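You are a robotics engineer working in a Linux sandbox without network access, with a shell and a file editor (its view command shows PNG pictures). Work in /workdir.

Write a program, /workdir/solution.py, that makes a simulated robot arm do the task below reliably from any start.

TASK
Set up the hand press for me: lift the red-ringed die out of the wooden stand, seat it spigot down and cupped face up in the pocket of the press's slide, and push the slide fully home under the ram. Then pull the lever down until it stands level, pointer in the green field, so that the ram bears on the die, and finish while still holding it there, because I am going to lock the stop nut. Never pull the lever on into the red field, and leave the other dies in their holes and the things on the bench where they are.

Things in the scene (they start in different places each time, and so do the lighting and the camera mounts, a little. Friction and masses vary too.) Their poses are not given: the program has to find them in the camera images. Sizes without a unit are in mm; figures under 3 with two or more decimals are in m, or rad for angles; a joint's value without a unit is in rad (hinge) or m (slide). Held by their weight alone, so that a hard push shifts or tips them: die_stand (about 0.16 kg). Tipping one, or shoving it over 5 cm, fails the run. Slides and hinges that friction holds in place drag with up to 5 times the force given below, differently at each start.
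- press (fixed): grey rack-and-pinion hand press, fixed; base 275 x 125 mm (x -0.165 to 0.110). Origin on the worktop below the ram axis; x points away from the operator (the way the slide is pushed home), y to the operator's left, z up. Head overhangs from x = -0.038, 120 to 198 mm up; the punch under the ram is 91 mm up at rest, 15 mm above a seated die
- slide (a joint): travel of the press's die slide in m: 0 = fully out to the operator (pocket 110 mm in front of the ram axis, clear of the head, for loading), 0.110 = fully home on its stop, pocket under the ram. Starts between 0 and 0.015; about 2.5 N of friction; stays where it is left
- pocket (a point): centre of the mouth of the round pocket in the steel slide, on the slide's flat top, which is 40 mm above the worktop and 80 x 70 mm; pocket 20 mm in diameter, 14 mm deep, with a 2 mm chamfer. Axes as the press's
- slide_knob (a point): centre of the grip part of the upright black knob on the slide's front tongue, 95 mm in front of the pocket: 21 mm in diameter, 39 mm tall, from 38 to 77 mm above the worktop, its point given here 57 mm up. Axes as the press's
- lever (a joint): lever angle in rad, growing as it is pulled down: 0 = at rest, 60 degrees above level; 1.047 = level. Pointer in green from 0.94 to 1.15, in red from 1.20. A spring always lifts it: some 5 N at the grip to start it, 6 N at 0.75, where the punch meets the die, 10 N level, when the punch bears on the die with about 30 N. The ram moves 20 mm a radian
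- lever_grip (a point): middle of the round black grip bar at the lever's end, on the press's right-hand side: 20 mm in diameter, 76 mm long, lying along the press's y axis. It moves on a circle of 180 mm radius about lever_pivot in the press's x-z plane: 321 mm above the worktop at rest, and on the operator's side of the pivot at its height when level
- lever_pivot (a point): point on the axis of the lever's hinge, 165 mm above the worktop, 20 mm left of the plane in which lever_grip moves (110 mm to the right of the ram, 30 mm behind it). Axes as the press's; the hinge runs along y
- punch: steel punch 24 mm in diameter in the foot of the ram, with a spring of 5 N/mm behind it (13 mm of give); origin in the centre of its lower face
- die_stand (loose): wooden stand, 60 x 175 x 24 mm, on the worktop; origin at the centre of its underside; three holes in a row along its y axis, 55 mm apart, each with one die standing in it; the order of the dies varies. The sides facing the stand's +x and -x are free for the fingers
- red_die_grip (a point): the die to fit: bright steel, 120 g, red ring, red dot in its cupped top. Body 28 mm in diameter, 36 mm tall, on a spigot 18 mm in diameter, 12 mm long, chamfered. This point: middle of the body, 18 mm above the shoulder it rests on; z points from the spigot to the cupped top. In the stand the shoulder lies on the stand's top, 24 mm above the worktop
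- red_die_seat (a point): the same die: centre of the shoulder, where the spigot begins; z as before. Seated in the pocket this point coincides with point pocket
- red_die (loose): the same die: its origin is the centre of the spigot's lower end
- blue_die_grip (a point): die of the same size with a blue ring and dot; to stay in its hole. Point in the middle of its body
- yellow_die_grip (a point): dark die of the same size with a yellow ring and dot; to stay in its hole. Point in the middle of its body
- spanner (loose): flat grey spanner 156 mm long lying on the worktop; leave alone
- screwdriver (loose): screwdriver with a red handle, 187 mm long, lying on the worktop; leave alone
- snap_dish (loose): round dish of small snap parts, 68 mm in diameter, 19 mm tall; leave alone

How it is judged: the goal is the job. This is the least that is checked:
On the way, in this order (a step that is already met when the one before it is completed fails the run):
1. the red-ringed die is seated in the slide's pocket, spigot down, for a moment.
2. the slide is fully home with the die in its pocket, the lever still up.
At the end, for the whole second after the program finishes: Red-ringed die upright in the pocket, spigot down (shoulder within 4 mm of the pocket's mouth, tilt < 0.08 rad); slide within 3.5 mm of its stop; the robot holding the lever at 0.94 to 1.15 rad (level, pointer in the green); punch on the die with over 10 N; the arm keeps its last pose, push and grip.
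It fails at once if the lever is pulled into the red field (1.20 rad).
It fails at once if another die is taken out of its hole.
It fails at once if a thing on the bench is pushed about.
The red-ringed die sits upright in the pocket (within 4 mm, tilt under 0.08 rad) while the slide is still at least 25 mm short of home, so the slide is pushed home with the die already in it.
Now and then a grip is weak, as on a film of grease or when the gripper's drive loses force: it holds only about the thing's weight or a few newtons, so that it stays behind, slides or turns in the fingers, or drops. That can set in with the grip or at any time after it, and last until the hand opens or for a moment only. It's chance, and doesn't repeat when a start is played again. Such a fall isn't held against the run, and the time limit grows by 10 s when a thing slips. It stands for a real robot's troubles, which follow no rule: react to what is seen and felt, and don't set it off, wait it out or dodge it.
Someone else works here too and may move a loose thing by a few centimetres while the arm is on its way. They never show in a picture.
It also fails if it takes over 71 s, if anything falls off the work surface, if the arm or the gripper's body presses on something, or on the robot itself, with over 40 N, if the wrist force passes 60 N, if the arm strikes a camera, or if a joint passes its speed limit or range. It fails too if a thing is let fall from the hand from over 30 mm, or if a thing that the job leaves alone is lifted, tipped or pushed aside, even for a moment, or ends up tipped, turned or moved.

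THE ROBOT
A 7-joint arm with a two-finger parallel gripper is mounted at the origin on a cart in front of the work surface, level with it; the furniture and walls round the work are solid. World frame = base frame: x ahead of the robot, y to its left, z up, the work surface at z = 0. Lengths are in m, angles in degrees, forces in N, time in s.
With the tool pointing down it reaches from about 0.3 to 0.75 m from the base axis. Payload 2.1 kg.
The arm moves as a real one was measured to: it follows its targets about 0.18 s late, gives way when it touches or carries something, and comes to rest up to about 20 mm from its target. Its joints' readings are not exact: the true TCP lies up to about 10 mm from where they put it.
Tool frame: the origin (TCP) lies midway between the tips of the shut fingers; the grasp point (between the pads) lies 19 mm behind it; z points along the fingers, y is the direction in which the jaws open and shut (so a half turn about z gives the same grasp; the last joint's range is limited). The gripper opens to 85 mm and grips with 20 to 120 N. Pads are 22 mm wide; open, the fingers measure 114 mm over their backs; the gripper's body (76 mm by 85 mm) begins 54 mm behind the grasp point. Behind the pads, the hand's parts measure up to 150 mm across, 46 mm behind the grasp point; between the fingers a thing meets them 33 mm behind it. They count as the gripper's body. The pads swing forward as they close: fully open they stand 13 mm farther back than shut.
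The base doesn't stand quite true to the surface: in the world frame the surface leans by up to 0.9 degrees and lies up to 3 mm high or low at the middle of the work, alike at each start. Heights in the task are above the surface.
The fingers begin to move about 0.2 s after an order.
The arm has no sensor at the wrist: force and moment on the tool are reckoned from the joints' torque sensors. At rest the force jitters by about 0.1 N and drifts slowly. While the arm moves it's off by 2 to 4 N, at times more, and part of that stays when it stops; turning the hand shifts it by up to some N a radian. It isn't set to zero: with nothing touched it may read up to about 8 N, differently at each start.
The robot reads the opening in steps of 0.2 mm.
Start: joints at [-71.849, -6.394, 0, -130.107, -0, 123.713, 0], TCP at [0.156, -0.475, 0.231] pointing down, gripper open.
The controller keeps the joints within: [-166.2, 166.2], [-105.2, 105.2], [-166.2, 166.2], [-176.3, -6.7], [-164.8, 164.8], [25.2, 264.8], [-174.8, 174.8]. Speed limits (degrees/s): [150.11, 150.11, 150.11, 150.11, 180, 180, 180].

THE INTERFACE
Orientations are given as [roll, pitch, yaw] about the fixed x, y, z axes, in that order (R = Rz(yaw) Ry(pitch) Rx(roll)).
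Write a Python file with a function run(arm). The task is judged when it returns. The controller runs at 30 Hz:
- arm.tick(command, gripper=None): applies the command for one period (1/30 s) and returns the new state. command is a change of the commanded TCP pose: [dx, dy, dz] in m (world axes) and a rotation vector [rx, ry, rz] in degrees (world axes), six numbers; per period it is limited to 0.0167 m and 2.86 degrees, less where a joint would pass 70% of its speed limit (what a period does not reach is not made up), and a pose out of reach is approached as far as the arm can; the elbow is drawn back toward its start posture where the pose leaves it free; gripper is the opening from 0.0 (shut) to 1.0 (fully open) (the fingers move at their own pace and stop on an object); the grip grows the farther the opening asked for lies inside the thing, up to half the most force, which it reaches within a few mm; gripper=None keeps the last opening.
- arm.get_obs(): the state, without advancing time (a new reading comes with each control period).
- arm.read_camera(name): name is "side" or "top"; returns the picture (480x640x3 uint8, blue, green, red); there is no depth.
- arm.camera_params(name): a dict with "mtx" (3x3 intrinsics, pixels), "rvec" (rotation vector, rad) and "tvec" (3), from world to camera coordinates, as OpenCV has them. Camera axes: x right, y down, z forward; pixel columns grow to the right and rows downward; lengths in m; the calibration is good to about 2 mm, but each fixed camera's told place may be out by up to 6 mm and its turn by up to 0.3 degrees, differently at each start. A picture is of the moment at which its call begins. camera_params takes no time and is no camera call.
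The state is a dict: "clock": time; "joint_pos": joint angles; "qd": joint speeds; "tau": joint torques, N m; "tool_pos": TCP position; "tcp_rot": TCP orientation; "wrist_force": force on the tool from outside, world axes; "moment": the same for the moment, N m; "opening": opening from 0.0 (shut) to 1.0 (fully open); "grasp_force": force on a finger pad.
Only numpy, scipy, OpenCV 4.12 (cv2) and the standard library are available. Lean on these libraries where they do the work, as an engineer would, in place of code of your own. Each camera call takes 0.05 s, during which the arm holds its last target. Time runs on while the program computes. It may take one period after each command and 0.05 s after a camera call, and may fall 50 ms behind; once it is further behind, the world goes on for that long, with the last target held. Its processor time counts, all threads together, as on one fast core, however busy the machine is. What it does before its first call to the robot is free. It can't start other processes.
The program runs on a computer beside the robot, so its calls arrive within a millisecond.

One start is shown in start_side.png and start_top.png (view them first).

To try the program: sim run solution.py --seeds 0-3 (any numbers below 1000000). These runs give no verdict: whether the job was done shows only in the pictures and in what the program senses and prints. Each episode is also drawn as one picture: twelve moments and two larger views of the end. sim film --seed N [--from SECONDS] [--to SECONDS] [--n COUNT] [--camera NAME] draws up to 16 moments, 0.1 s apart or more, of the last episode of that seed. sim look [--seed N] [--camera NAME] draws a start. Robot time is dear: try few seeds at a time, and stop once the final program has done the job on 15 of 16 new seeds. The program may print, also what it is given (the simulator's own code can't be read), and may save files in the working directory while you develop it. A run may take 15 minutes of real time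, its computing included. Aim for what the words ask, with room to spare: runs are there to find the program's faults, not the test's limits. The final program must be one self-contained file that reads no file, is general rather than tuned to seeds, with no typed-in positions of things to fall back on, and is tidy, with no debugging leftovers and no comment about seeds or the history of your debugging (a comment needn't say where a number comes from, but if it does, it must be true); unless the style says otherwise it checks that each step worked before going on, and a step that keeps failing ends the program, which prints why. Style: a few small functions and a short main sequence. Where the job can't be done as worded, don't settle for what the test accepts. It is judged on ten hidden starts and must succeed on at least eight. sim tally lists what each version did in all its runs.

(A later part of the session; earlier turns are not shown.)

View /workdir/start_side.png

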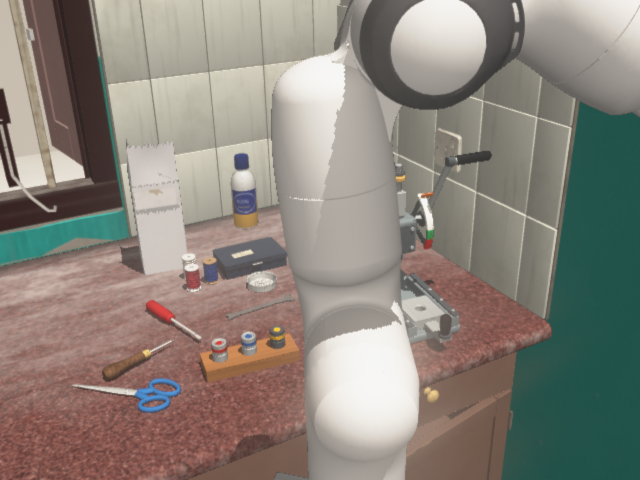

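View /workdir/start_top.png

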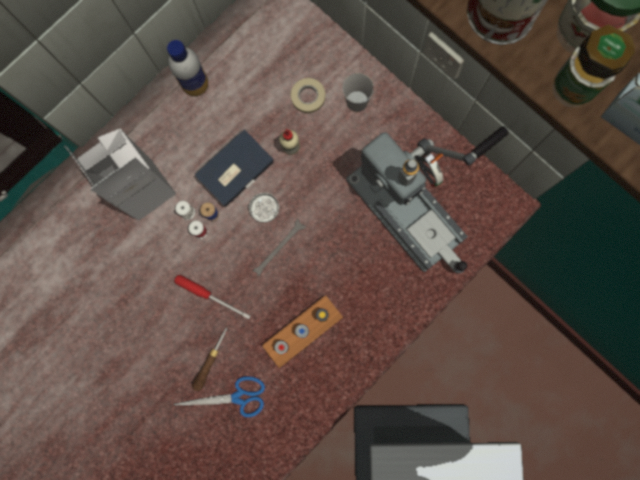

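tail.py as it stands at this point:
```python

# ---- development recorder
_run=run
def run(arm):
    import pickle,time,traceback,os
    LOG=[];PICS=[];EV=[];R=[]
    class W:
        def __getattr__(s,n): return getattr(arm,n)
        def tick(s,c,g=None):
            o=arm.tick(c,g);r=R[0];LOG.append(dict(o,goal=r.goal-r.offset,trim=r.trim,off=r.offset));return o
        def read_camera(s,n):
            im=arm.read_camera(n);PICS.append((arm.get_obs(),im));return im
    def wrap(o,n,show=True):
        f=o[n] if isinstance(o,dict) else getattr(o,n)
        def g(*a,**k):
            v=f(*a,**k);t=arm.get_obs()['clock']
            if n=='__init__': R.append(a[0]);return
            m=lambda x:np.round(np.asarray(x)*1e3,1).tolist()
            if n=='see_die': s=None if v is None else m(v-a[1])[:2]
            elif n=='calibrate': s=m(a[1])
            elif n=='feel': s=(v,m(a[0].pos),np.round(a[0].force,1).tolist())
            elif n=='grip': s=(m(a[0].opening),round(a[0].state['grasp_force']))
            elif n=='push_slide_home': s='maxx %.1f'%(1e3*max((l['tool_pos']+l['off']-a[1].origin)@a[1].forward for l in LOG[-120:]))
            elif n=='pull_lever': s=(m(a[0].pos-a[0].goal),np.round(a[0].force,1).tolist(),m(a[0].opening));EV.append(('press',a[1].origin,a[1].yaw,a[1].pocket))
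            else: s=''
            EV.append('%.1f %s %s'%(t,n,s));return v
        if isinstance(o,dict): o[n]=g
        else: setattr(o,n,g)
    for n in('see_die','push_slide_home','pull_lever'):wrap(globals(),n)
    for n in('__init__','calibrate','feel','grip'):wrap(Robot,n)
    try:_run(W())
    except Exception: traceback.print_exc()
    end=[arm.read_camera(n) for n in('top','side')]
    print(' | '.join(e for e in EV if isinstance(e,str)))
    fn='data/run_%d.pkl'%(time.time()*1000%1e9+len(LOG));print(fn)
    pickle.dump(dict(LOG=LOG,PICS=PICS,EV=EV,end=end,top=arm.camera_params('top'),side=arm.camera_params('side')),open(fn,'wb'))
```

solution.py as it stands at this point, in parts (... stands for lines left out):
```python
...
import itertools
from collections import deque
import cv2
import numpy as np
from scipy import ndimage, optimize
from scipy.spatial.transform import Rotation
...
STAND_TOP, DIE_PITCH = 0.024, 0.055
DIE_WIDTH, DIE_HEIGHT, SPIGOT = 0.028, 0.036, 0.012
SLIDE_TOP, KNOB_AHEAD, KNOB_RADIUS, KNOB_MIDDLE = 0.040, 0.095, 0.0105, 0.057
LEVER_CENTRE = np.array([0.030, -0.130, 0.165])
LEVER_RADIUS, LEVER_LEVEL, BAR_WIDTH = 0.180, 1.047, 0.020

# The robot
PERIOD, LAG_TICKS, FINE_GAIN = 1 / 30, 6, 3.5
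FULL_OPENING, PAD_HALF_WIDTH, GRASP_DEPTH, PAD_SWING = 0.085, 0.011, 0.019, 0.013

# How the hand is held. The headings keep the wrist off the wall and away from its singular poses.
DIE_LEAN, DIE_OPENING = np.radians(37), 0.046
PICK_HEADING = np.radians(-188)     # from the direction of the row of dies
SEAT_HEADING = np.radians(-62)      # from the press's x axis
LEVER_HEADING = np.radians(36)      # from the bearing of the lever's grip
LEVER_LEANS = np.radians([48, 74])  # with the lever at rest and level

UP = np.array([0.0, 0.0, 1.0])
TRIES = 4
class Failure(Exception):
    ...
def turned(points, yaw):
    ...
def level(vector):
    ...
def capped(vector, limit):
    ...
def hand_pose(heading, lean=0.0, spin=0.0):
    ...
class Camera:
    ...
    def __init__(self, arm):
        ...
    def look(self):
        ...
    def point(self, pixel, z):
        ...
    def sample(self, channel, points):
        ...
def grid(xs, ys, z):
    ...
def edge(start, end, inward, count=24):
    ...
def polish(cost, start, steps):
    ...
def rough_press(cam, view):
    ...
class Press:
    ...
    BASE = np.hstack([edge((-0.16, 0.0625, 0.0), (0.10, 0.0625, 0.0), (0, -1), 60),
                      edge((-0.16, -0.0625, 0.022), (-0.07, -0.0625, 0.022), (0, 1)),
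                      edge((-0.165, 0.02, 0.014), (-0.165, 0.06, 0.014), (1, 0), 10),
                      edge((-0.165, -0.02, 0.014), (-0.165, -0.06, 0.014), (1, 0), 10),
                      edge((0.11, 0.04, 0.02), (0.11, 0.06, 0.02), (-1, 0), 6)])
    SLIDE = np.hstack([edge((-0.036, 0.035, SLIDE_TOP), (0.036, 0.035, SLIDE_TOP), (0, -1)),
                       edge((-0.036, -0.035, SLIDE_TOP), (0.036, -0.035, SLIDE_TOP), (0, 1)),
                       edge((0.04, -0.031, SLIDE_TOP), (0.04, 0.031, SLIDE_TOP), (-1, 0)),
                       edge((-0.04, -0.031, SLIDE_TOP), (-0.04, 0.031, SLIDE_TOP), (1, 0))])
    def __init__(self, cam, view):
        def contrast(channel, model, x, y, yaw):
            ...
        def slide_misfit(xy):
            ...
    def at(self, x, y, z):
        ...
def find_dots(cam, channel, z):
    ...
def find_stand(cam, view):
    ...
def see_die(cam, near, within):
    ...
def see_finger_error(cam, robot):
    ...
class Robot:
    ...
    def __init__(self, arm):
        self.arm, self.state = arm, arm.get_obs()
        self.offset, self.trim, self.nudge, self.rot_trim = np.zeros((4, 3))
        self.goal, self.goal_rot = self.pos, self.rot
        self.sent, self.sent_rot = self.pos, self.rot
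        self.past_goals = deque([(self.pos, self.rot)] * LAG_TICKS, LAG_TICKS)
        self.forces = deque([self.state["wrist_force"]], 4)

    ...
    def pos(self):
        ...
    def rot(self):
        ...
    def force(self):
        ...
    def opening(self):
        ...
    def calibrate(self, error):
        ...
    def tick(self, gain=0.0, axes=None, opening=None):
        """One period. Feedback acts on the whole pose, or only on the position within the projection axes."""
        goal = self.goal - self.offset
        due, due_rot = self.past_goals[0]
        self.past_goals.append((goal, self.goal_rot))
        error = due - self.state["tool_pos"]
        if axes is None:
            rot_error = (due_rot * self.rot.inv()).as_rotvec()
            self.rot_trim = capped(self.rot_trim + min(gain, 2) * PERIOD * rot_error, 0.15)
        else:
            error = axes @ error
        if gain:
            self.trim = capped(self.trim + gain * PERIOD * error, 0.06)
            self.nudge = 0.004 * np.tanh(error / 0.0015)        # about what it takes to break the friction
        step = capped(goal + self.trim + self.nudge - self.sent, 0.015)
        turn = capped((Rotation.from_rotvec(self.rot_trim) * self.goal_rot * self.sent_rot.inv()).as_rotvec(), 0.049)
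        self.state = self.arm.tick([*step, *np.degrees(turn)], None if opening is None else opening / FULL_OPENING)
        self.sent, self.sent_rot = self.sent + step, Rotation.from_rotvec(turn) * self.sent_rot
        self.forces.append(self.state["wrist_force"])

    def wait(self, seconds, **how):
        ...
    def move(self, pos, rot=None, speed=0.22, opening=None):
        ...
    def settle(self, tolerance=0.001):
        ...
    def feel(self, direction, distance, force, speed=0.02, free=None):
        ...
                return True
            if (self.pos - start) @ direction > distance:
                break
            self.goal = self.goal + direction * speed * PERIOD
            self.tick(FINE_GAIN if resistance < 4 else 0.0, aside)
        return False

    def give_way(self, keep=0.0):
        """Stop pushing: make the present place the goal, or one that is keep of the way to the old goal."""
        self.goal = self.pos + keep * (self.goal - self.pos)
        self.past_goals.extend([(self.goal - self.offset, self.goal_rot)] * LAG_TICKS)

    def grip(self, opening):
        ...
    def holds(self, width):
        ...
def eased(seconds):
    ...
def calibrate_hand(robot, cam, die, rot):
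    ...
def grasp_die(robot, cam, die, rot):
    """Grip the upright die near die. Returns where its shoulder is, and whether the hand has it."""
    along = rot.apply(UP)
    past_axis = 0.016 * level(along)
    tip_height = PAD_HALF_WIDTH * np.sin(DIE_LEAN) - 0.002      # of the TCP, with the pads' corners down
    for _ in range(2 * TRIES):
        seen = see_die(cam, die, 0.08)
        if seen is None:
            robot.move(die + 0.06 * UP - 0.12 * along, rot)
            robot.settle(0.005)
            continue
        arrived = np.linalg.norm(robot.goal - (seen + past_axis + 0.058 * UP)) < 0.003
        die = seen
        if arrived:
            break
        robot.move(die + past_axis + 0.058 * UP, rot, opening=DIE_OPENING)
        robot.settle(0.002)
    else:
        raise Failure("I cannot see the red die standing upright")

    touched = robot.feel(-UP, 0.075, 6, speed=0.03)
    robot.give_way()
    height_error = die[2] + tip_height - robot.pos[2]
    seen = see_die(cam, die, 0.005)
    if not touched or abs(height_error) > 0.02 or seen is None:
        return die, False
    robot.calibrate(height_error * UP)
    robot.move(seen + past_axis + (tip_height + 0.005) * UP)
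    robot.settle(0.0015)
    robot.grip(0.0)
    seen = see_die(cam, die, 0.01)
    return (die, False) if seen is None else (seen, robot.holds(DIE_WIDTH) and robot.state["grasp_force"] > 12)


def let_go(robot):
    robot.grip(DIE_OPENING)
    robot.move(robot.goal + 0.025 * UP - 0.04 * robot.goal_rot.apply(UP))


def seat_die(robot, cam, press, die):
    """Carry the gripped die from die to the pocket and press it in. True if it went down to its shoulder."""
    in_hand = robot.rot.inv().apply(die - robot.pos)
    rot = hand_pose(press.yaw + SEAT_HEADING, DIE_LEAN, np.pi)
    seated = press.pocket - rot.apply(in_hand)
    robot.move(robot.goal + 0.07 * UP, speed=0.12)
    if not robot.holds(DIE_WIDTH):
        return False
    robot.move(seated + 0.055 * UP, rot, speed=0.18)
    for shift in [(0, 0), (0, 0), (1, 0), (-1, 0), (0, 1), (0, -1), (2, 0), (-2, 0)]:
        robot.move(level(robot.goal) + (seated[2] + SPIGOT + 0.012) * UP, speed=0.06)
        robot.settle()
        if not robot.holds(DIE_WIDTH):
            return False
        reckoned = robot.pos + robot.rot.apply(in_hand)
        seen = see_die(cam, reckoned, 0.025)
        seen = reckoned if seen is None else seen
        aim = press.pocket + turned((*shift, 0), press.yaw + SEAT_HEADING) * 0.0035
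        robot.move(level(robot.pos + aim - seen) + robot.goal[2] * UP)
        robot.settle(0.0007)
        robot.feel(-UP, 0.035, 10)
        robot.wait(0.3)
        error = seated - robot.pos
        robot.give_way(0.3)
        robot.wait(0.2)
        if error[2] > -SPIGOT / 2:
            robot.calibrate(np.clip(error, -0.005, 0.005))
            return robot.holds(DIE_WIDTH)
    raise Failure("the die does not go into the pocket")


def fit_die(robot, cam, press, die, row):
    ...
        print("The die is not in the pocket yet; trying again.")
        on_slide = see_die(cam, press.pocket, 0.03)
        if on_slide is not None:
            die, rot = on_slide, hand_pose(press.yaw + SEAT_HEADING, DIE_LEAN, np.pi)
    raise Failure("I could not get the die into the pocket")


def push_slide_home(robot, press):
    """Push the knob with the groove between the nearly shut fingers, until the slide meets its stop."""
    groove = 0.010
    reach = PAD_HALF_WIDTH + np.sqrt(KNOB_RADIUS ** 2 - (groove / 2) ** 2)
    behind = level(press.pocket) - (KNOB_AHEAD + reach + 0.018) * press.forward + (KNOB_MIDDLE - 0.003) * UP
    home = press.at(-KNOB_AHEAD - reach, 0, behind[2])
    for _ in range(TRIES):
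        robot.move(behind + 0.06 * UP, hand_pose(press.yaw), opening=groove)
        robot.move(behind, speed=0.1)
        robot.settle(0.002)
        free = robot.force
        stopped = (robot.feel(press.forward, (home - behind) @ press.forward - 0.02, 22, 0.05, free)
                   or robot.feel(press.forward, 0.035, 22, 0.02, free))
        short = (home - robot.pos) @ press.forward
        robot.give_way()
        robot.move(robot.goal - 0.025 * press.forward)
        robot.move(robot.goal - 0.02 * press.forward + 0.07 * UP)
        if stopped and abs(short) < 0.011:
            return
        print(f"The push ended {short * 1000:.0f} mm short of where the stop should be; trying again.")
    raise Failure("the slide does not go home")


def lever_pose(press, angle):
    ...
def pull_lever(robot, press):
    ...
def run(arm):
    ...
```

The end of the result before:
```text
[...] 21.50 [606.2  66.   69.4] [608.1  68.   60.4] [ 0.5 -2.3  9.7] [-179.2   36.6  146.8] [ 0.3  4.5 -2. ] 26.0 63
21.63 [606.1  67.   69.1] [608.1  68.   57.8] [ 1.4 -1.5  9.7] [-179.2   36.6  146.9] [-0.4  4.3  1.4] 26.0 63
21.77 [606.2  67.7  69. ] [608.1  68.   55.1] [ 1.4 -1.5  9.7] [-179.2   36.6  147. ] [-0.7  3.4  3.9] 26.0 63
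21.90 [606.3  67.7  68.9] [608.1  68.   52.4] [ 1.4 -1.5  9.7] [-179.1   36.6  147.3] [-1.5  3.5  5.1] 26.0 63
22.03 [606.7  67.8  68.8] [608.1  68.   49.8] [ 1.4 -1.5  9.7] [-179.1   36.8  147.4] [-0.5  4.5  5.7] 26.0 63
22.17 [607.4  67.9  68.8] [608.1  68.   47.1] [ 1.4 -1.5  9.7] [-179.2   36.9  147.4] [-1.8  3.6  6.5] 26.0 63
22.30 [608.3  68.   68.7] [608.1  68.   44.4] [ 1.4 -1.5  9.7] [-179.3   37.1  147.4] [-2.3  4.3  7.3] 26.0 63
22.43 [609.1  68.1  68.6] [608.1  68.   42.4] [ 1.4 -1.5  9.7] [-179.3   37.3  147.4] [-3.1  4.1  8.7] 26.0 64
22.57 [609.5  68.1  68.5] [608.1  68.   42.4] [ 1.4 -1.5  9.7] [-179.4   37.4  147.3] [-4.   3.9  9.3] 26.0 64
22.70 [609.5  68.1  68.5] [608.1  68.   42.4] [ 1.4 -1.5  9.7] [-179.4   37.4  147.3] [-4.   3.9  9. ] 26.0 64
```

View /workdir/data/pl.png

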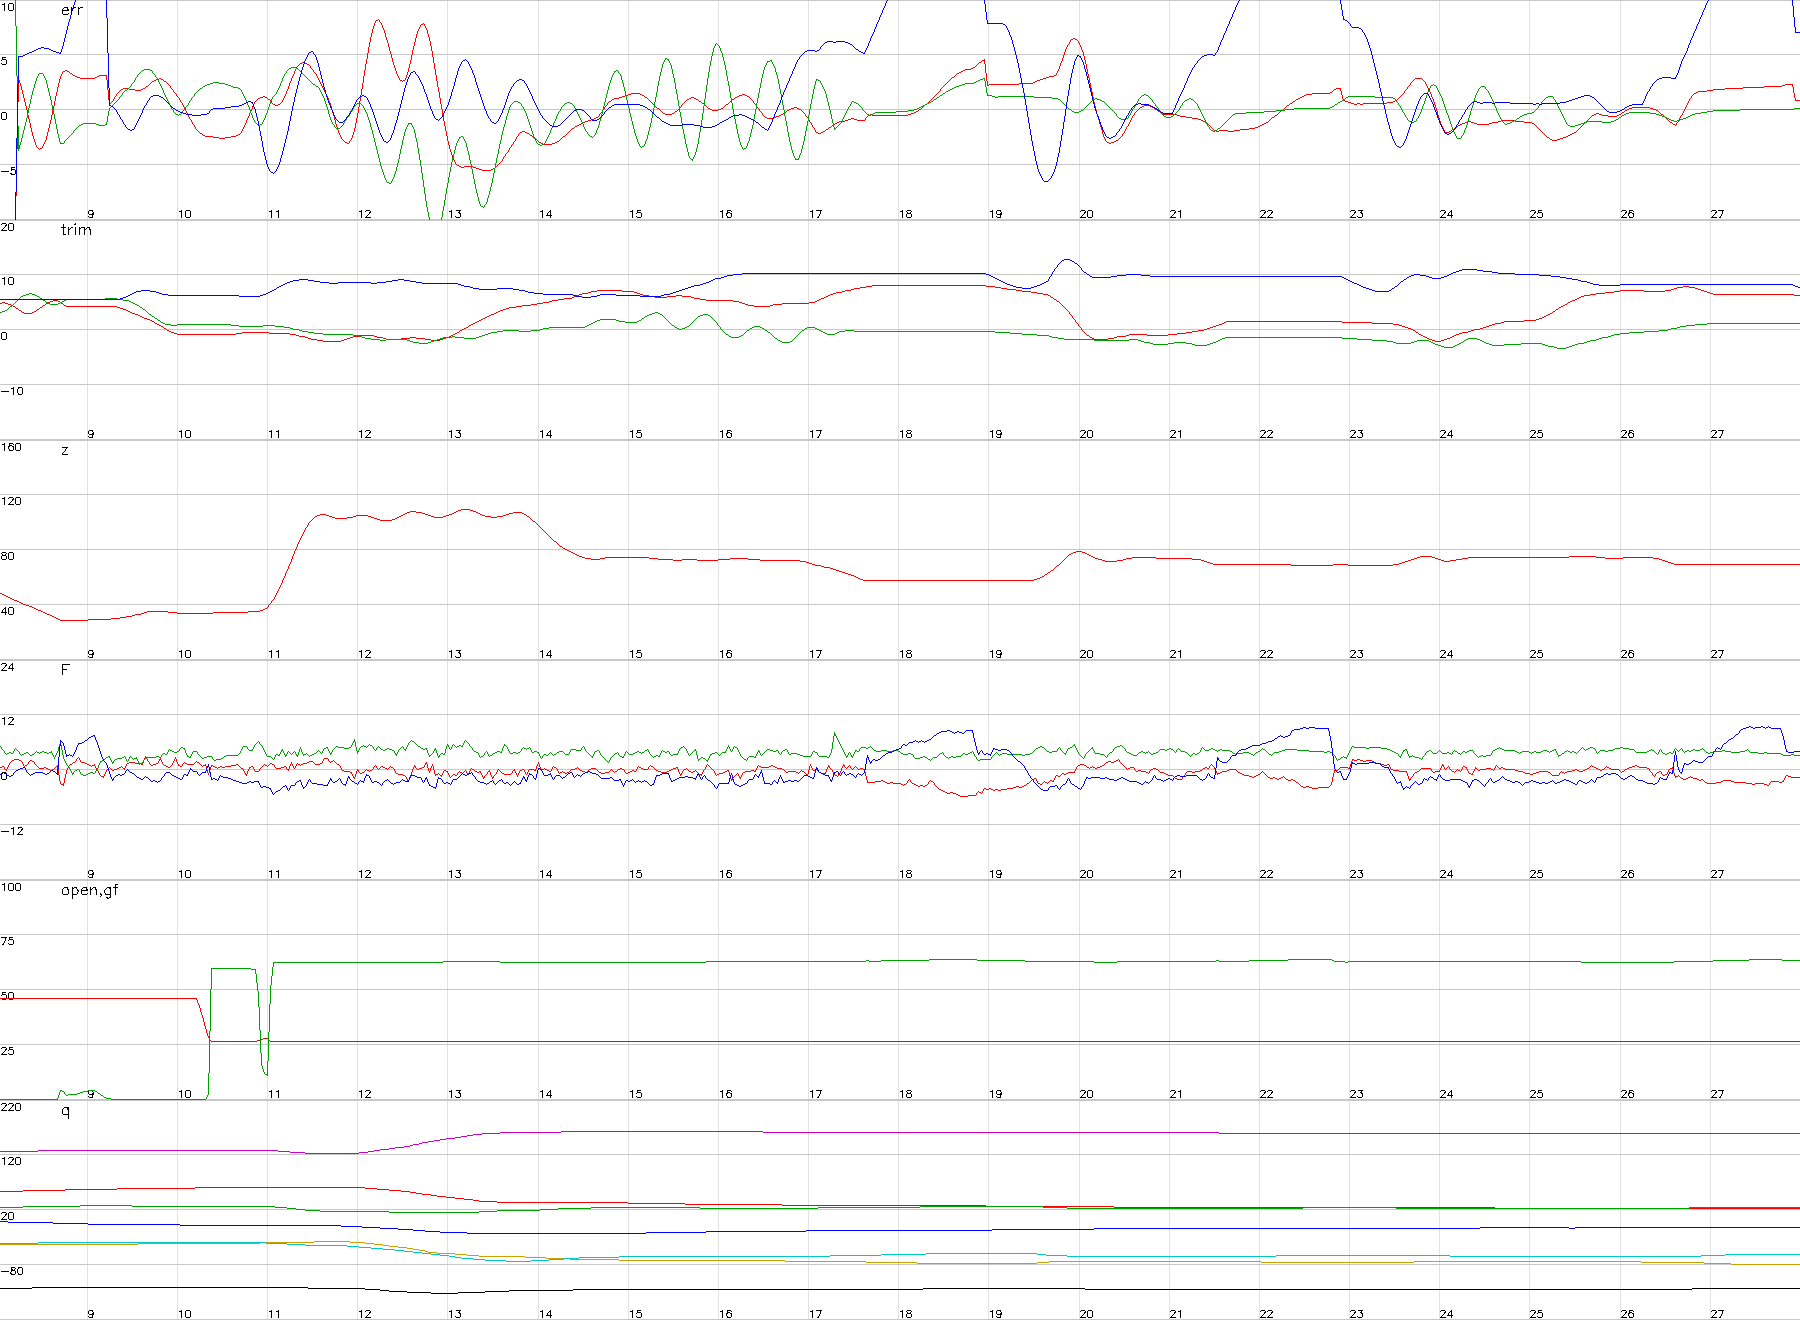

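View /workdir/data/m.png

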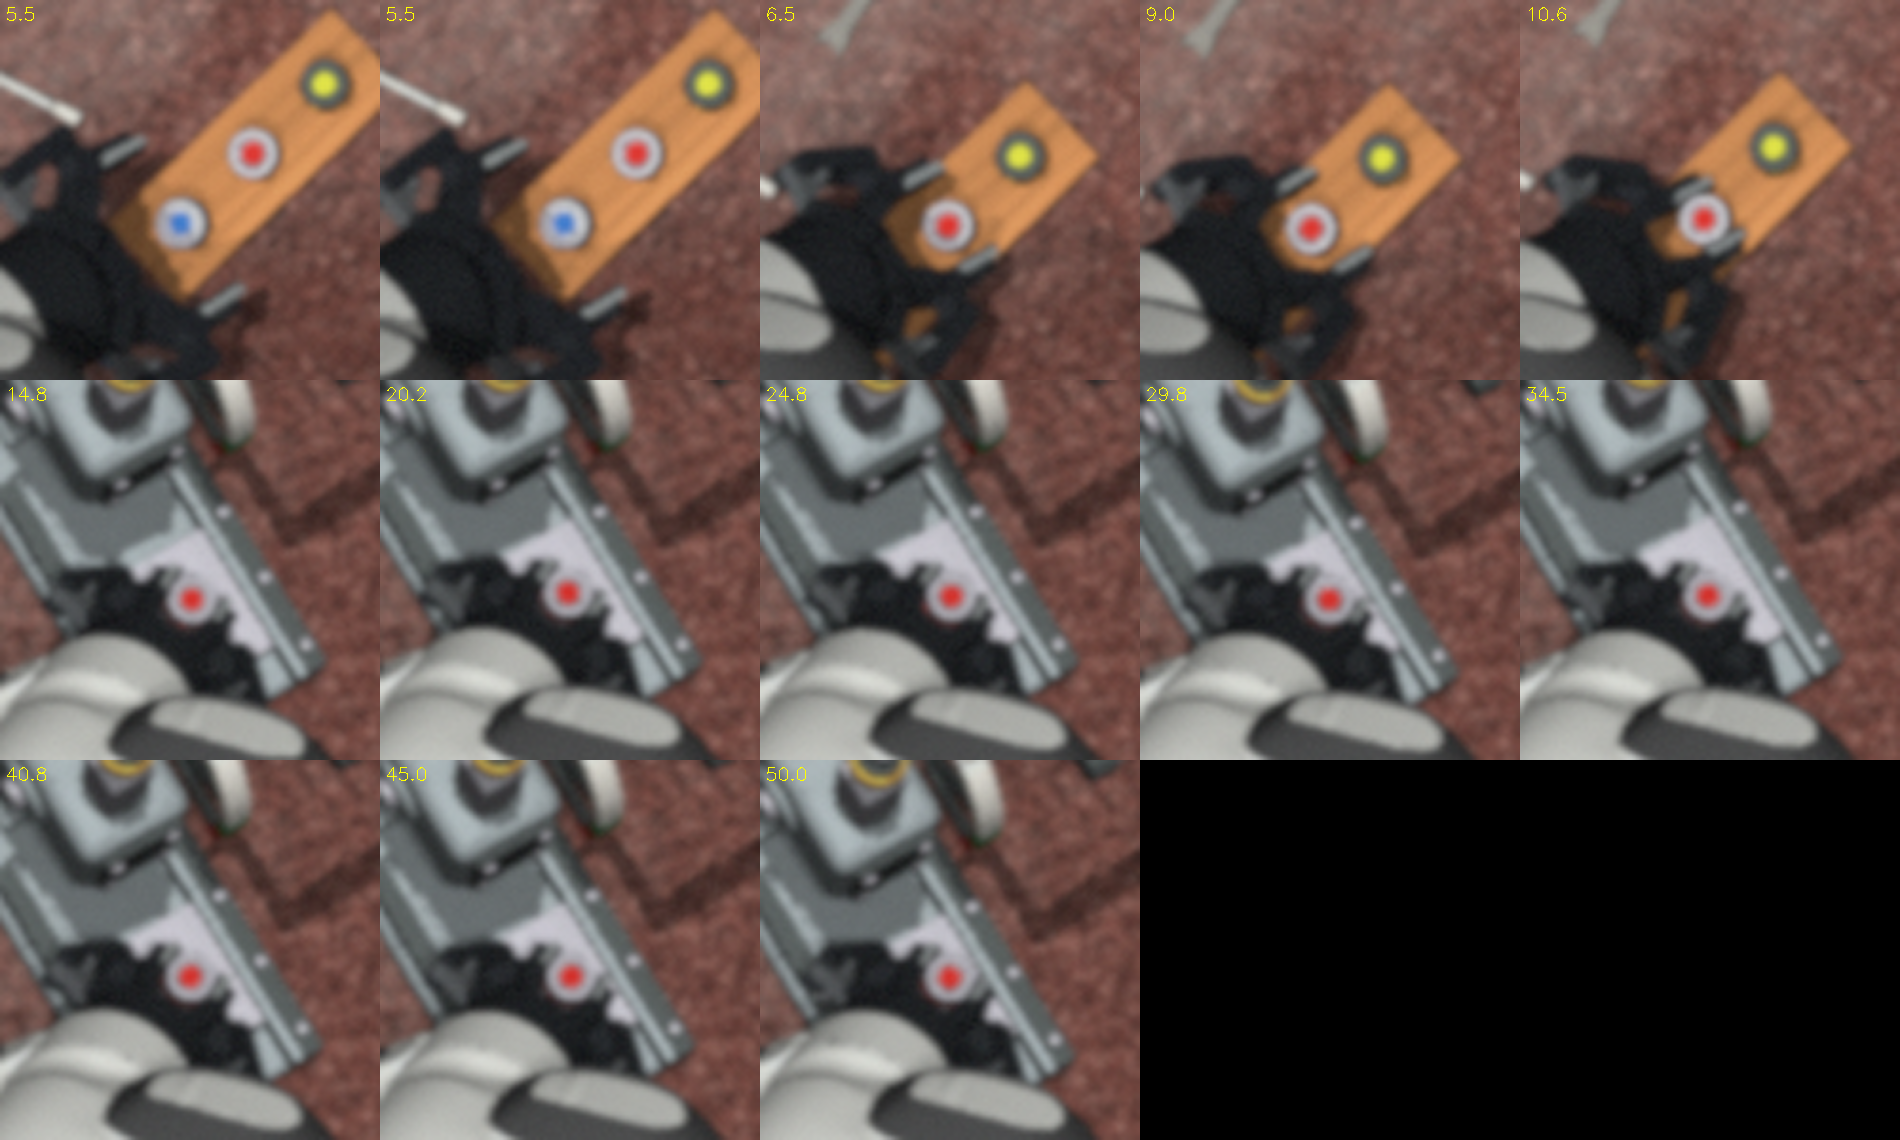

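```bash
cd /workdir; python3 - <<'E'
s=open('solution.py').read()
def rep(a,b):
    global s
    assert a in s,a
    s=s.replace(a,b)
def between(a,b,new):
    global s
    i=s.index(a);j=s.index(b,i);s=s[:i]+new+s[j:]
rep('''        if gain:
            self.trim = capped(self.trim + gain * PERIOD * error, 0.06)
            self.nudge = 0.004 * np.tanh(error / 0.0015)        # about what it takes to break the friction
        step = capped(goal + self.trim + self.nudge - self.sent, 0.015)
''','''        self.trim = capped(self.trim + gain * PERIOD * error, 0.06)
        step = capped(goal + self.trim - self.sent, 0.015)
''')
rep("self.offset, self.trim, self.nudge, self.rot_trim = np.zeros((4, 3))","self.offset, self.trim, self.rot_trim = np.zeros((3, 3))")
rep("1 / 30, 6, 3.5","1 / 30, 6, 2.8")
between('    def feel(','    def give_way','''    def feel(self, direction, distance, force, speed=0.025, free=None):
        """Move along direction until something stops the hand with force; False if nothing did."""
        free = self.force if free is None else free
        start, aside = self.pos, np.eye(3) - np.outer(direction, direction)
        gone = deque([0.0] * 4, 4)
        for _ in range(round((distance + 0.07) / speed / PERIOD)):
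            resistance = (free - self.force) @ direction
            gone.append((self.pos - start) @ direction)
            stalled = gone[-1] - gone[0] < speed * PERIOD
            if resistance > force + (0 if stalled else 8):
                return True
            if gone[-1] > distance:
                break
            self.goal = self.goal + direction * speed * PERIOD
            self.tick(0.0 if stalled and resistance > 3 else FINE_GAIN, aside)
        return False

''')
between('def seat_die','def push_slide_home','''def lift_die(robot):
    """Draw the die out and above its neighbours. False if it stayed behind or had to be put back."""
    robot.move(robot.goal + 0.02 * UP, speed=0.08)
    if robot.state["grasp_force"] < FIRM_GRIP:
        robot.feel(-UP, 0.02, 5, speed=0.04)
        robot.give_way()
        return False
    robot.move(robot.goal + 0.05 * UP, speed=0.15)
    return robot.holds(DIE_WIDTH)


def in_pocket(robot, press, too_high):
    """Whether the die that was pressed down is in. Its height misleads if it has slid in the fingers."""
    if abs(too_high) < 0.005 and robot.state["grasp_force"] > FIRM_GRIP:
        return True
    goal = robot.goal
    caught = robot.feel(turned((0, 1, 0), press.yaw), 0.004, 9, speed=0.03)
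    robot.goal = goal
    robot.wait(0.4)
    return caught


def seat_die(robot, cam, press, die):
    """Carry the gripped die, its shoulder at die, to the pocket and put it in. False if it was lost."""
    in_hand, rot = robot.rot.inv().apply(die - robot.pos), seat_pose(press)
    seated = press.pocket - rot.apply(in_hand)
    if not lift_die(robot):
        return False
    robot.move(seated + 0.055 * UP, rot, speed=0.18)
    for shift in [(0, 0), (0, 0), (1, 0), (-1, 0), (0, 1), (0, -1), (2, 0), (-2, 0)]:
        robot.settle(0.003)
        if not robot.holds(DIE_WIDTH):
            return False
        reckoned = robot.pos + robot.rot.apply(in_hand)
        seen = see_die(cam, reckoned, 0.025)
        error = np.zeros(3) if seen is None else seen - reckoned
        robot.goal = level(seated - error + 0.0035 * turned((*shift, 0), press.yaw + SEAT_HEADING)) + robot.goal[2] * UP
        robot.feel(-UP, robot.pos[2] - seated[2] + 0.015, 8)
        too_high = robot.pos[2] - seated[2]
        entered = in_pocket(robot, press, too_high)
        robot.give_way(0.3)
        if entered:
            robot.calibrate(capped(error, 0.006) - np.clip(too_high, -0.004, 0.004) * UP)
            return True
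        robot.move(robot.goal + 0.03 * UP, speed=0.1)
    raise Failure("the die does not go into the pocket")


def seat_pose(press):
    return hand_pose(press.yaw + SEAT_HEADING, DIE_LEAN, np.pi)


def fit_die(robot, cam, press, die, row):
    rot = hand_pose(row + PICK_HEADING, DIE_LEAN, np.pi)
    robot.move(press.at(-0.2, 0.07, 0.27), hand_pose(press.yaw), speed=0.28)
    calibrate_hand(robot, cam, die, rot)
    for _ in range(TRIES):
        die, gripped = grasp_die(robot, cam, die, rot)
        placed = gripped and seat_die(robot, cam, press, die)
        let_go(robot)
        on_slide = see_die(cam, press.pocket, 0.03)
        if on_slide is not None:
            ahead, aside, _ = turned(on_slide - press.pocket, -press.yaw)
            if placed and abs(aside) < 0.0025 and abs(ahead) < 0.012:   # the slide may have moved with the die
                return
            die, rot = on_slide, seat_pose(press)
        print("The die is not in the pocket yet; trying again.")
    raise Failure("I could not get the die into the pocket")


''')
rep('robot.state["grasp_force"] > 12','robot.state["grasp_force"] > FIRM_GRIP')
rep("\n# How the hand","FIRM_GRIP = 35      # N; shut fingers normally grip with 60\n\n# How the hand")
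rep("robot.feel(-UP, 0.075, 6, speed=0.03)","robot.feel(-UP, 0.075, 5, speed=0.03)")
open('solution.py','w').write(s)
t=open('tail.py').read()
t=t.replace("    print(' | '","""    held=[(round(l['clock'],1),round(l['grasp_force']),round(l['opening']*85)) for a,l in zip(LOG,LOG[1:]) if a['grasp_force']>45>=l['grasp_force']];print('grip falls',held)
    print(' | '""")
open('tail.py','w').write(t)
E
cat solution.py tail.py > dbg.py; sim run dbg.py --seeds 7-12
```

```text
seed 7: stopped at 71.00 s: out of time (71.0 s, 0.07 s of it while the program computed)
  peaks (forces smoothed over 0.04 s; joint_speed as a share of its limit): {'wrist_N': 23.95, 'joint_speed': 0.28}
  printed:
    The die is not in the pocket yet; trying again.
    The die is not in the pocket yet; trying again.
    The die is not in the pocket yet; trying again.
seed 8: ran (55.94 s, 0.11 s of it while the program computed)
  peaks (forces smoothed over 0.04 s; joint_speed as a share of its limit): {'wrist_N': 11.91, 'joint_speed': 0.29}
  printed:
    The die is not in the pocket yet; trying again.
    The die is not in the pocket yet; trying again.
    The die is not in the pocket yet; trying again.
    The die is not in the pocket yet; trying again.
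    Stopped: I could not get the die into the pocket.
    grip falls [(17.3, 0, 30), (29.2, 0, 30), (41.3, 0, 30), (53.6, 0, 30)]
    5.7 calibrate [-9.6, -3.2, 0.0] | 5.7 see_die [-0.0, 0.0] | 7.2 see_die [0.0, 0.0] | 9.6 feel (True, [404.4, 279.0, 27.8], [0.7, 6.4, 5.6]) | 9.6 see_die [0.3, 0.2] | 9.6 calibrate [0.0, 0.0, 0.8] | 11.2 grip (26.4, 59) | 11.2 see_die [0.4, 0.5] | 14.7 see_die [4.1, -0.1] | 17.1 feel (True, [592.0, 87.9, 52.4], [-5.4, 5.1, 7.6]) | 17.1 calibrate [4.1, -0.1, -2.1] | 17.6 grip (45.9, 0) | 18.2 see_die [-1.0, 3.9] | 18.3 see_die [-0.4, -2.7] | 19.7 see_die [-1.5, -1.5] | 21.8 feel (True, [595.2, 90.6, 44.7], [-5.2, 5.4, 8.0]) | 21.8 see_die [1.3, -0.4] | 21.8 calibrate [-0.0, -0.0, -0.1] | 24.0 grip (26.4, 60) | 24.0 see_die [1.2, 0.1] | 26.4 see_die [-0.7, -0.0] | 28.9 feel (True, [596.9, 87.3, 50.0], [-6.1, 5.8, 8.4]) | 28.9 calibrate [-0.7, -0.0, 0.0] | 29.5 grip (45.9, 0) | 30.1 see_die [-0.5, 3.8] | 30.1 see_die [-0.5, -2.0] | 31.9 see_die [-1.5, -2.1] | 34.0 feel (True, [595.8, 89.4, 44.7], [-3.6, 5.1, 7.7]) | 34.0 see_die [1.1, -0.4] | 34.0 calibrate [-0.0, -0.0, -0.1] | 36.2 grip (26.4, 60) | 36.2 see_die [1.1, 0.5] | 38.6 see_die [-0.6, 0.1] | 41.1 feel (True, [595.5, 87.7, 49.5], [-6.6, 6.3, 9.3]) | 41.1 calibrate [-0.6, 0.1, 0.1] | 41.6 grip (45.9, 0) | 42.3 see_die [-0.4, 3.2] | 42.3 see_die [-0.4, -1.9] | 44.0 see_die [-0.9, -1.5] | 46.1 feel (True, [596.0, 88.9, 44.8], [-4.0, 5.5, 7.3]) | 46.2 see_die [0.7, -0.3] | 46.2 calibrate [-0.0, -0.0, -0.1] | 48.3 grip (26.4, 59) | 48.4 see_die [0.9, 0.6] | 50.8 see_die [-0.6, -0.1] | 53.3 feel (True, [595.5, 87.2, 49.5], [-5.7, 5.9, 8.5]) | 53.3 calibrate [-0.6, -0.1, 0.1] | 53.9 grip (45.9, 0) | 54.5 see_die [-0.6, 2.8]
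    data/run_220583736.pkl
seed 9: ran (40.27 s, 0.13 s of it while the program computed)
  peaks (forces smoothed over 0.04 s; joint_speed as a share of its limit): {'wrist_N': 23.69, 'joint_speed': 0.33}
  printed:
    The die is seated, the slide is home and I am holding the lever level.
    grip falls [(17.7, 0, 30)]
    5.7 calibrate [-2.0, 2.0, 0.0] | 5.8 see_die [-0.0, 0.0] | 6.9 see_die [0.1, 0.1] | 9.2 feel (True, [462.9, 262.0, 29.1], [-6.6, -0.1, 4.6]) | 9.2 see_die [0.1, -0.0] | 9.2 calibrate [-0.0, -0.0, -0.5] | 11.4 grip (26.2, 59) | 11.5 see_die [0.3, 0.0] | 15.0 see_die [4.6, -0.8] | 17.4 feel (True, [630.5, 35.9, 52.7], [-9.3, -2.2, 6.3]) | 17.4 calibrate [4.6, -0.8, -1.8] | 18.0 grip (45.9, 0) | 18.6 see_die [-0.3, 3.0] | 24.7 feel (False, [599.5, 12.7, 54.6], [-6.5, -2.6, 3.7]) | 27.2 feel (True, [613.0, 25.3, 54.1], [-20.7, -13.0, 8.4]) | 28.2 push_slide_home maxx -116.0 | 33.6 grip (18.9, 58) | 33.6 calibrate [0.3, 0.3, 0.5] | 38.8 pull_lever ([-0.5, 0.3, 0.9], [4.9, 3.9, 14.8], 18.7)
    data/run_220457072.pkl
seed 10: ran (61.12 s, 0.2 s of it while the program computed)
  peaks (forces smoothed over 0.04 s; joint_speed as a share of its limit): {'wrist_N': 9.76, 'joint_speed': 0.26}
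  printed:
    The die is not in the pocket yet; trying again.
    The die is not in the pocket yet; trying again.
    The die is not in the pocket yet; trying again.
    The die is not in the pocket yet; trying again.
    Stopped: I could not get the die into the pocket.
    grip falls [(18.1, 0, 30), (31.7, 0, 30), (45.1, 0, 30), (58.7, 0, 30)]
    6.1 calibrate [-6.6, 0.7, 0.0] | 6.2 see_die [-0.0, -0.0] | 7.3 see_die [-0.0, 0.0] | 9.7 feel (True, [362.9, 349.5, 27.1], [1.2, 2.3, 8.3]) | 9.7 see_die [0.3, -0.1] | 9.7 calibrate [0.0, 0.0, 1.6] | 11.4 grip (26.2, 59) | 11.5 see_die [-1.0, -0.3] | 15.5 see_die [1.2, 3.1] | 17.9 feel (True, [615.6, 41.9, 54.7], [-0.7, 3.6, 8.6]) | 17.9 calibrate [1.2, 3.1, -3.8] | 18.4 grip (45.9, 0) | 19.1 see_die [2.1, 5.2] | 19.1 see_die [-1.9, -2.1] | 20.2 see_die [-1.4, -3.1] | 21.8 see_die [1.4, -1.1] | 24.0 feel (True, [616.2, 43.4, 45.0], [-0.1, 3.4, 8.9]) | 24.1 see_die [-0.5, 0.7] | 24.1 calibrate [-0.0, -0.0, -0.4] | 26.2 grip (26.2, 61) | 26.2 see_die [-1.5, 0.6] | 28.7 see_die [-0.5, 0.4] | 31.5 feel (True, [617.2, 45.1, 49.9], [-1.9, 3.6, 9.6]) | 31.5 calibrate [-0.5, 0.4, -0.1] | 32.0 grip (45.9, 0) | 32.6 see_die [2.0, 5.1] | 32.7 see_die [-0.4, -0.7] | 33.7 see_die [-2.1, -4.7] | 35.4 see_die [1.1, -0.6] | 37.6 feel (True, [616.9, 42.6, 44.5], [-1.0, 2.6, 9.0]) | 37.7 see_die [-0.7, 0.7] | 37.7 calibrate [0.0, 0.0, 0.1] | 39.7 grip (26.4, 61) | 39.8 see_die [-2.0, 0.7] | 42.2 see_die [-0.4, 0.2] | 44.9 feel (True, [617.6, 44.7, 50.0], [-1.1, 3.2, 9.3]) | 44.9 calibrate [-0.4, 0.2, 0.0] | 45.4 grip (45.9, 0) | 46.1 see_die [2.0, 5.0] | 46.1 see_die [-0.7, -1.1] | 47.2 see_die [-1.8, -4.3] | 48.8 see_die [1.4, -0.8] | 51.0 feel (True, [616.9, 42.7, 44.6], [0.1, 2.4, 7.8]) | 51.1 see_die [-0.9, 0.9] | 51.1 calibrate [-0.0, -0.0, -0.0] | 53.2 grip (26.4, 61) | 53.3 see_die [-2.1, 0.9] | 55.7 see_die [-0.4, 0.4] | 58.4 feel (True, [617.5, 44.7, 49.9], [-1.5, 2.8, 9.5]) | 58.4 calibrate [-0.4, 0.4, 0.0] | 59.0 grip (45.9, 0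) | 59.6 see_die [2.0, 5.0]
    data/run_220535503.pkl
seed 11: ran (55.64 s, 0.06 s of it while the program computed)
  peaks (forces smoothed over 0.04 s; joint_speed as a share of its limit): {'wrist_N': 25.89, 'joint_speed': 0.29}
  printed:
    The die is not in the pocket yet; trying again.
    The die is seated, the slide is home and I am holding the lever level.
    grip falls [(18.8, 0, 30), (32.7, 0, 30)]
    6.1 calibrate [-15.8, -3.3, 0.0] | 6.2 see_die [0.0, -0.0] | 7.8 see_die [-0.3, -0.7] | 9.9 feel (True, [432.8, 256.9, 28.6], [-5.5, 4.0, 4.2]) | 9.9 see_die [0.4, 0.8] | 9.9 calibrate [-0.0, -0.0, -0.0] | 12.1 grip (26.2, 59) | 12.2 see_die [-0.2, 0.7] | 15.7 see_die [2.2, 2.4] | 18.6 feel (True, [551.0, 61.7, 52.1], [-6.8, 3.6, 4.7]) | 18.6 calibrate [2.2, 2.4, -1.5] | 19.1 grip (45.9, 0) | 19.7 see_die [4.0, 5.8] | 19.8 see_die [-0.3, -0.7] | 20.9 see_die [-3.2, -4.6] | 22.5 see_die [-0.2, 0.1] | 25.0 feel (True, [553.5, 64.1, 44.3], [-5.8, 3.2, 3.4]) | 25.1 see_die [1.4, 0.1] | 25.1 calibrate [0.0, 0.0, 0.3] | 27.0 grip (26.2, 61) | 27.1 see_die [0.5, 0.2] | 29.5 see_die [0.0, 1.0] | 32.4 feel (True, [553.9, 65.1, 50.3], [-6.9, 3.1, 5.3]) | 32.4 calibrate [0.0, 1.0, -0.2] | 33.0 grip (45.9, 0) | 33.6 see_die [3.3, 4.0] | 39.9 feel (False, [518.9, 54.3, 54.8], [-3.8, -1.2, 1.3]) | 42.7 feel (True, [538.3, 64.4, 55.7], [-19.1, -10.6, 10.0]) | 43.7 push_slide_home maxx -113.7 | 49.0 grip (18.9, 59) | 49.0 calibrate [1.3, 0.7, 1.6] | 54.2 pull_lever ([-0.7, 2.2, 0.8], [5.3, 5.2, 11.6], 18.7)
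    data/run_220675373.pkl
seed 12: ran (55.07 s, 0.12 s of it while the program computed)
  peaks (forces smoothed over 0.04 s; joint_speed as a share of its limit): {'wrist_N': 12.94, 'joint_speed': 0.29}
  printed:
    The die is not in the pocket yet; trying again.
    The die is not in the pocket yet; trying again.
    The die is not in the pocket yet; trying again.
    The die is not in the pocket yet; trying again.
    Stopped: I could not get the die into the pocket.
    grip falls [(11.9, 30, 27), (26.1, 0, 30), (39.2, 0, 30), (52.7, 0, 30)]
    6.0 calibrate [-7.5, 1.5, 0.0] | 6.0 see_die [0.0, -0.0] | 7.5 see_die [0.0, 0.0] | 9.6 feel (True, [400.0, 304.0, 28.0], [0.0, 0.5, 6.8]) | 9.6 see_die [-0.1, 0.2] | 9.6 calibrate [0.0, 0.0, 0.7] | 11.8 grip (26.2, 59) | 11.8 see_die [1.4, 0.7] | 12.9 feel (True, [396.2, 300.8, 45.6], [2.9, 4.9, 1.9]) | 13.5 grip (45.9, 0) | 14.1 see_die None | 14.2 see_die [0.1, -0.3] | 15.5 see_die [0.0, 0.0] | 17.6 feel (True, [401.3, 303.9, 28.7], [0.3, 1.1, 6.6]) | 17.6 see_die [0.0, 0.0] | 17.6 calibrate [-0.0, -0.0, -0.1] | 19.8 grip (26.4, 59) | 19.9 see_die [1.2, 0.6] | 23.4 see_die [0.7, 1.3] | 25.8 feel (True, [571.6, 100.2, 52.6], [-6.4, 2.8, 8.9]) | 25.8 calibrate [0.7, 1.3, -2.6] | 26.4 grip (45.9, 0) | 27.0 see_die [1.7, 7.2] | 27.0 see_die [-0.1, -1.7] | 28.0 see_die [-3.3, -6.1] | 29.6 see_die [-0.2, 0.1] | 32.0 feel (True, [572.2, 101.2, 44.3], [-3.5, 1.7, 8.7]) | 32.1 see_die [0.5, -0.2] | 32.1 calibrate [0.0, 0.0, 0.3] | 34.0 grip (26.4, 60) | 34.0 see_die [0.5, 0.3] | 36.5 see_die [-0.8, 0.3] | 39.0 feel (True, [572.7, 101.4, 50.1], [-4.1, 1.1, 6.7]) | 39.0 calibrate [-0.8, 0.3, -0.2] | 39.5 grip (45.9, 0) | 40.1 see_die [1.4, 6.3] | 40.2 see_die [-0.1, -1.0] | 41.2 see_die [-3.2, -5.7] | 42.9 see_die [-0.0, 0.1] | 45.2 feel (True, [572.1, 100.7, 44.4], [-2.0, 2.4, 6.6]) | 45.3 see_die [0.6, -0.1] | 45.3 calibrate [0.0, 0.0, 0.2] | 47.2 grip (26.4, 59) | 47.3 see_die [0.5, 0.2] | 49.7 see_die [-0.5, 0.1] | 52.5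 feel (True, [573.0, 100.8, 50.2], [-6.1, 2.0, 7.1]) | 52.5 calibrate [-0.5, 0.1, -0.1] | 53.0 grip (45.9, 0) | 53.6 see_die [1.8, 6.3]
    data/run_220732271.pkl
seed 7 drawn, picture: /workdir/pics/film_14_7.png
seed 8 drawn, picture: /workdir/pics/film_14_8.png
seed 9 drawn, picture: /workdir/pics/film_14_9.png
seed 10 drawn, picture: /workdir/pics/film_14_10.png
seed 11 drawn, picture: /workdir/pics/film_14_11.png
seed 12 drawn, picture: /workdir/pics/film_14_12.png
6 run
```

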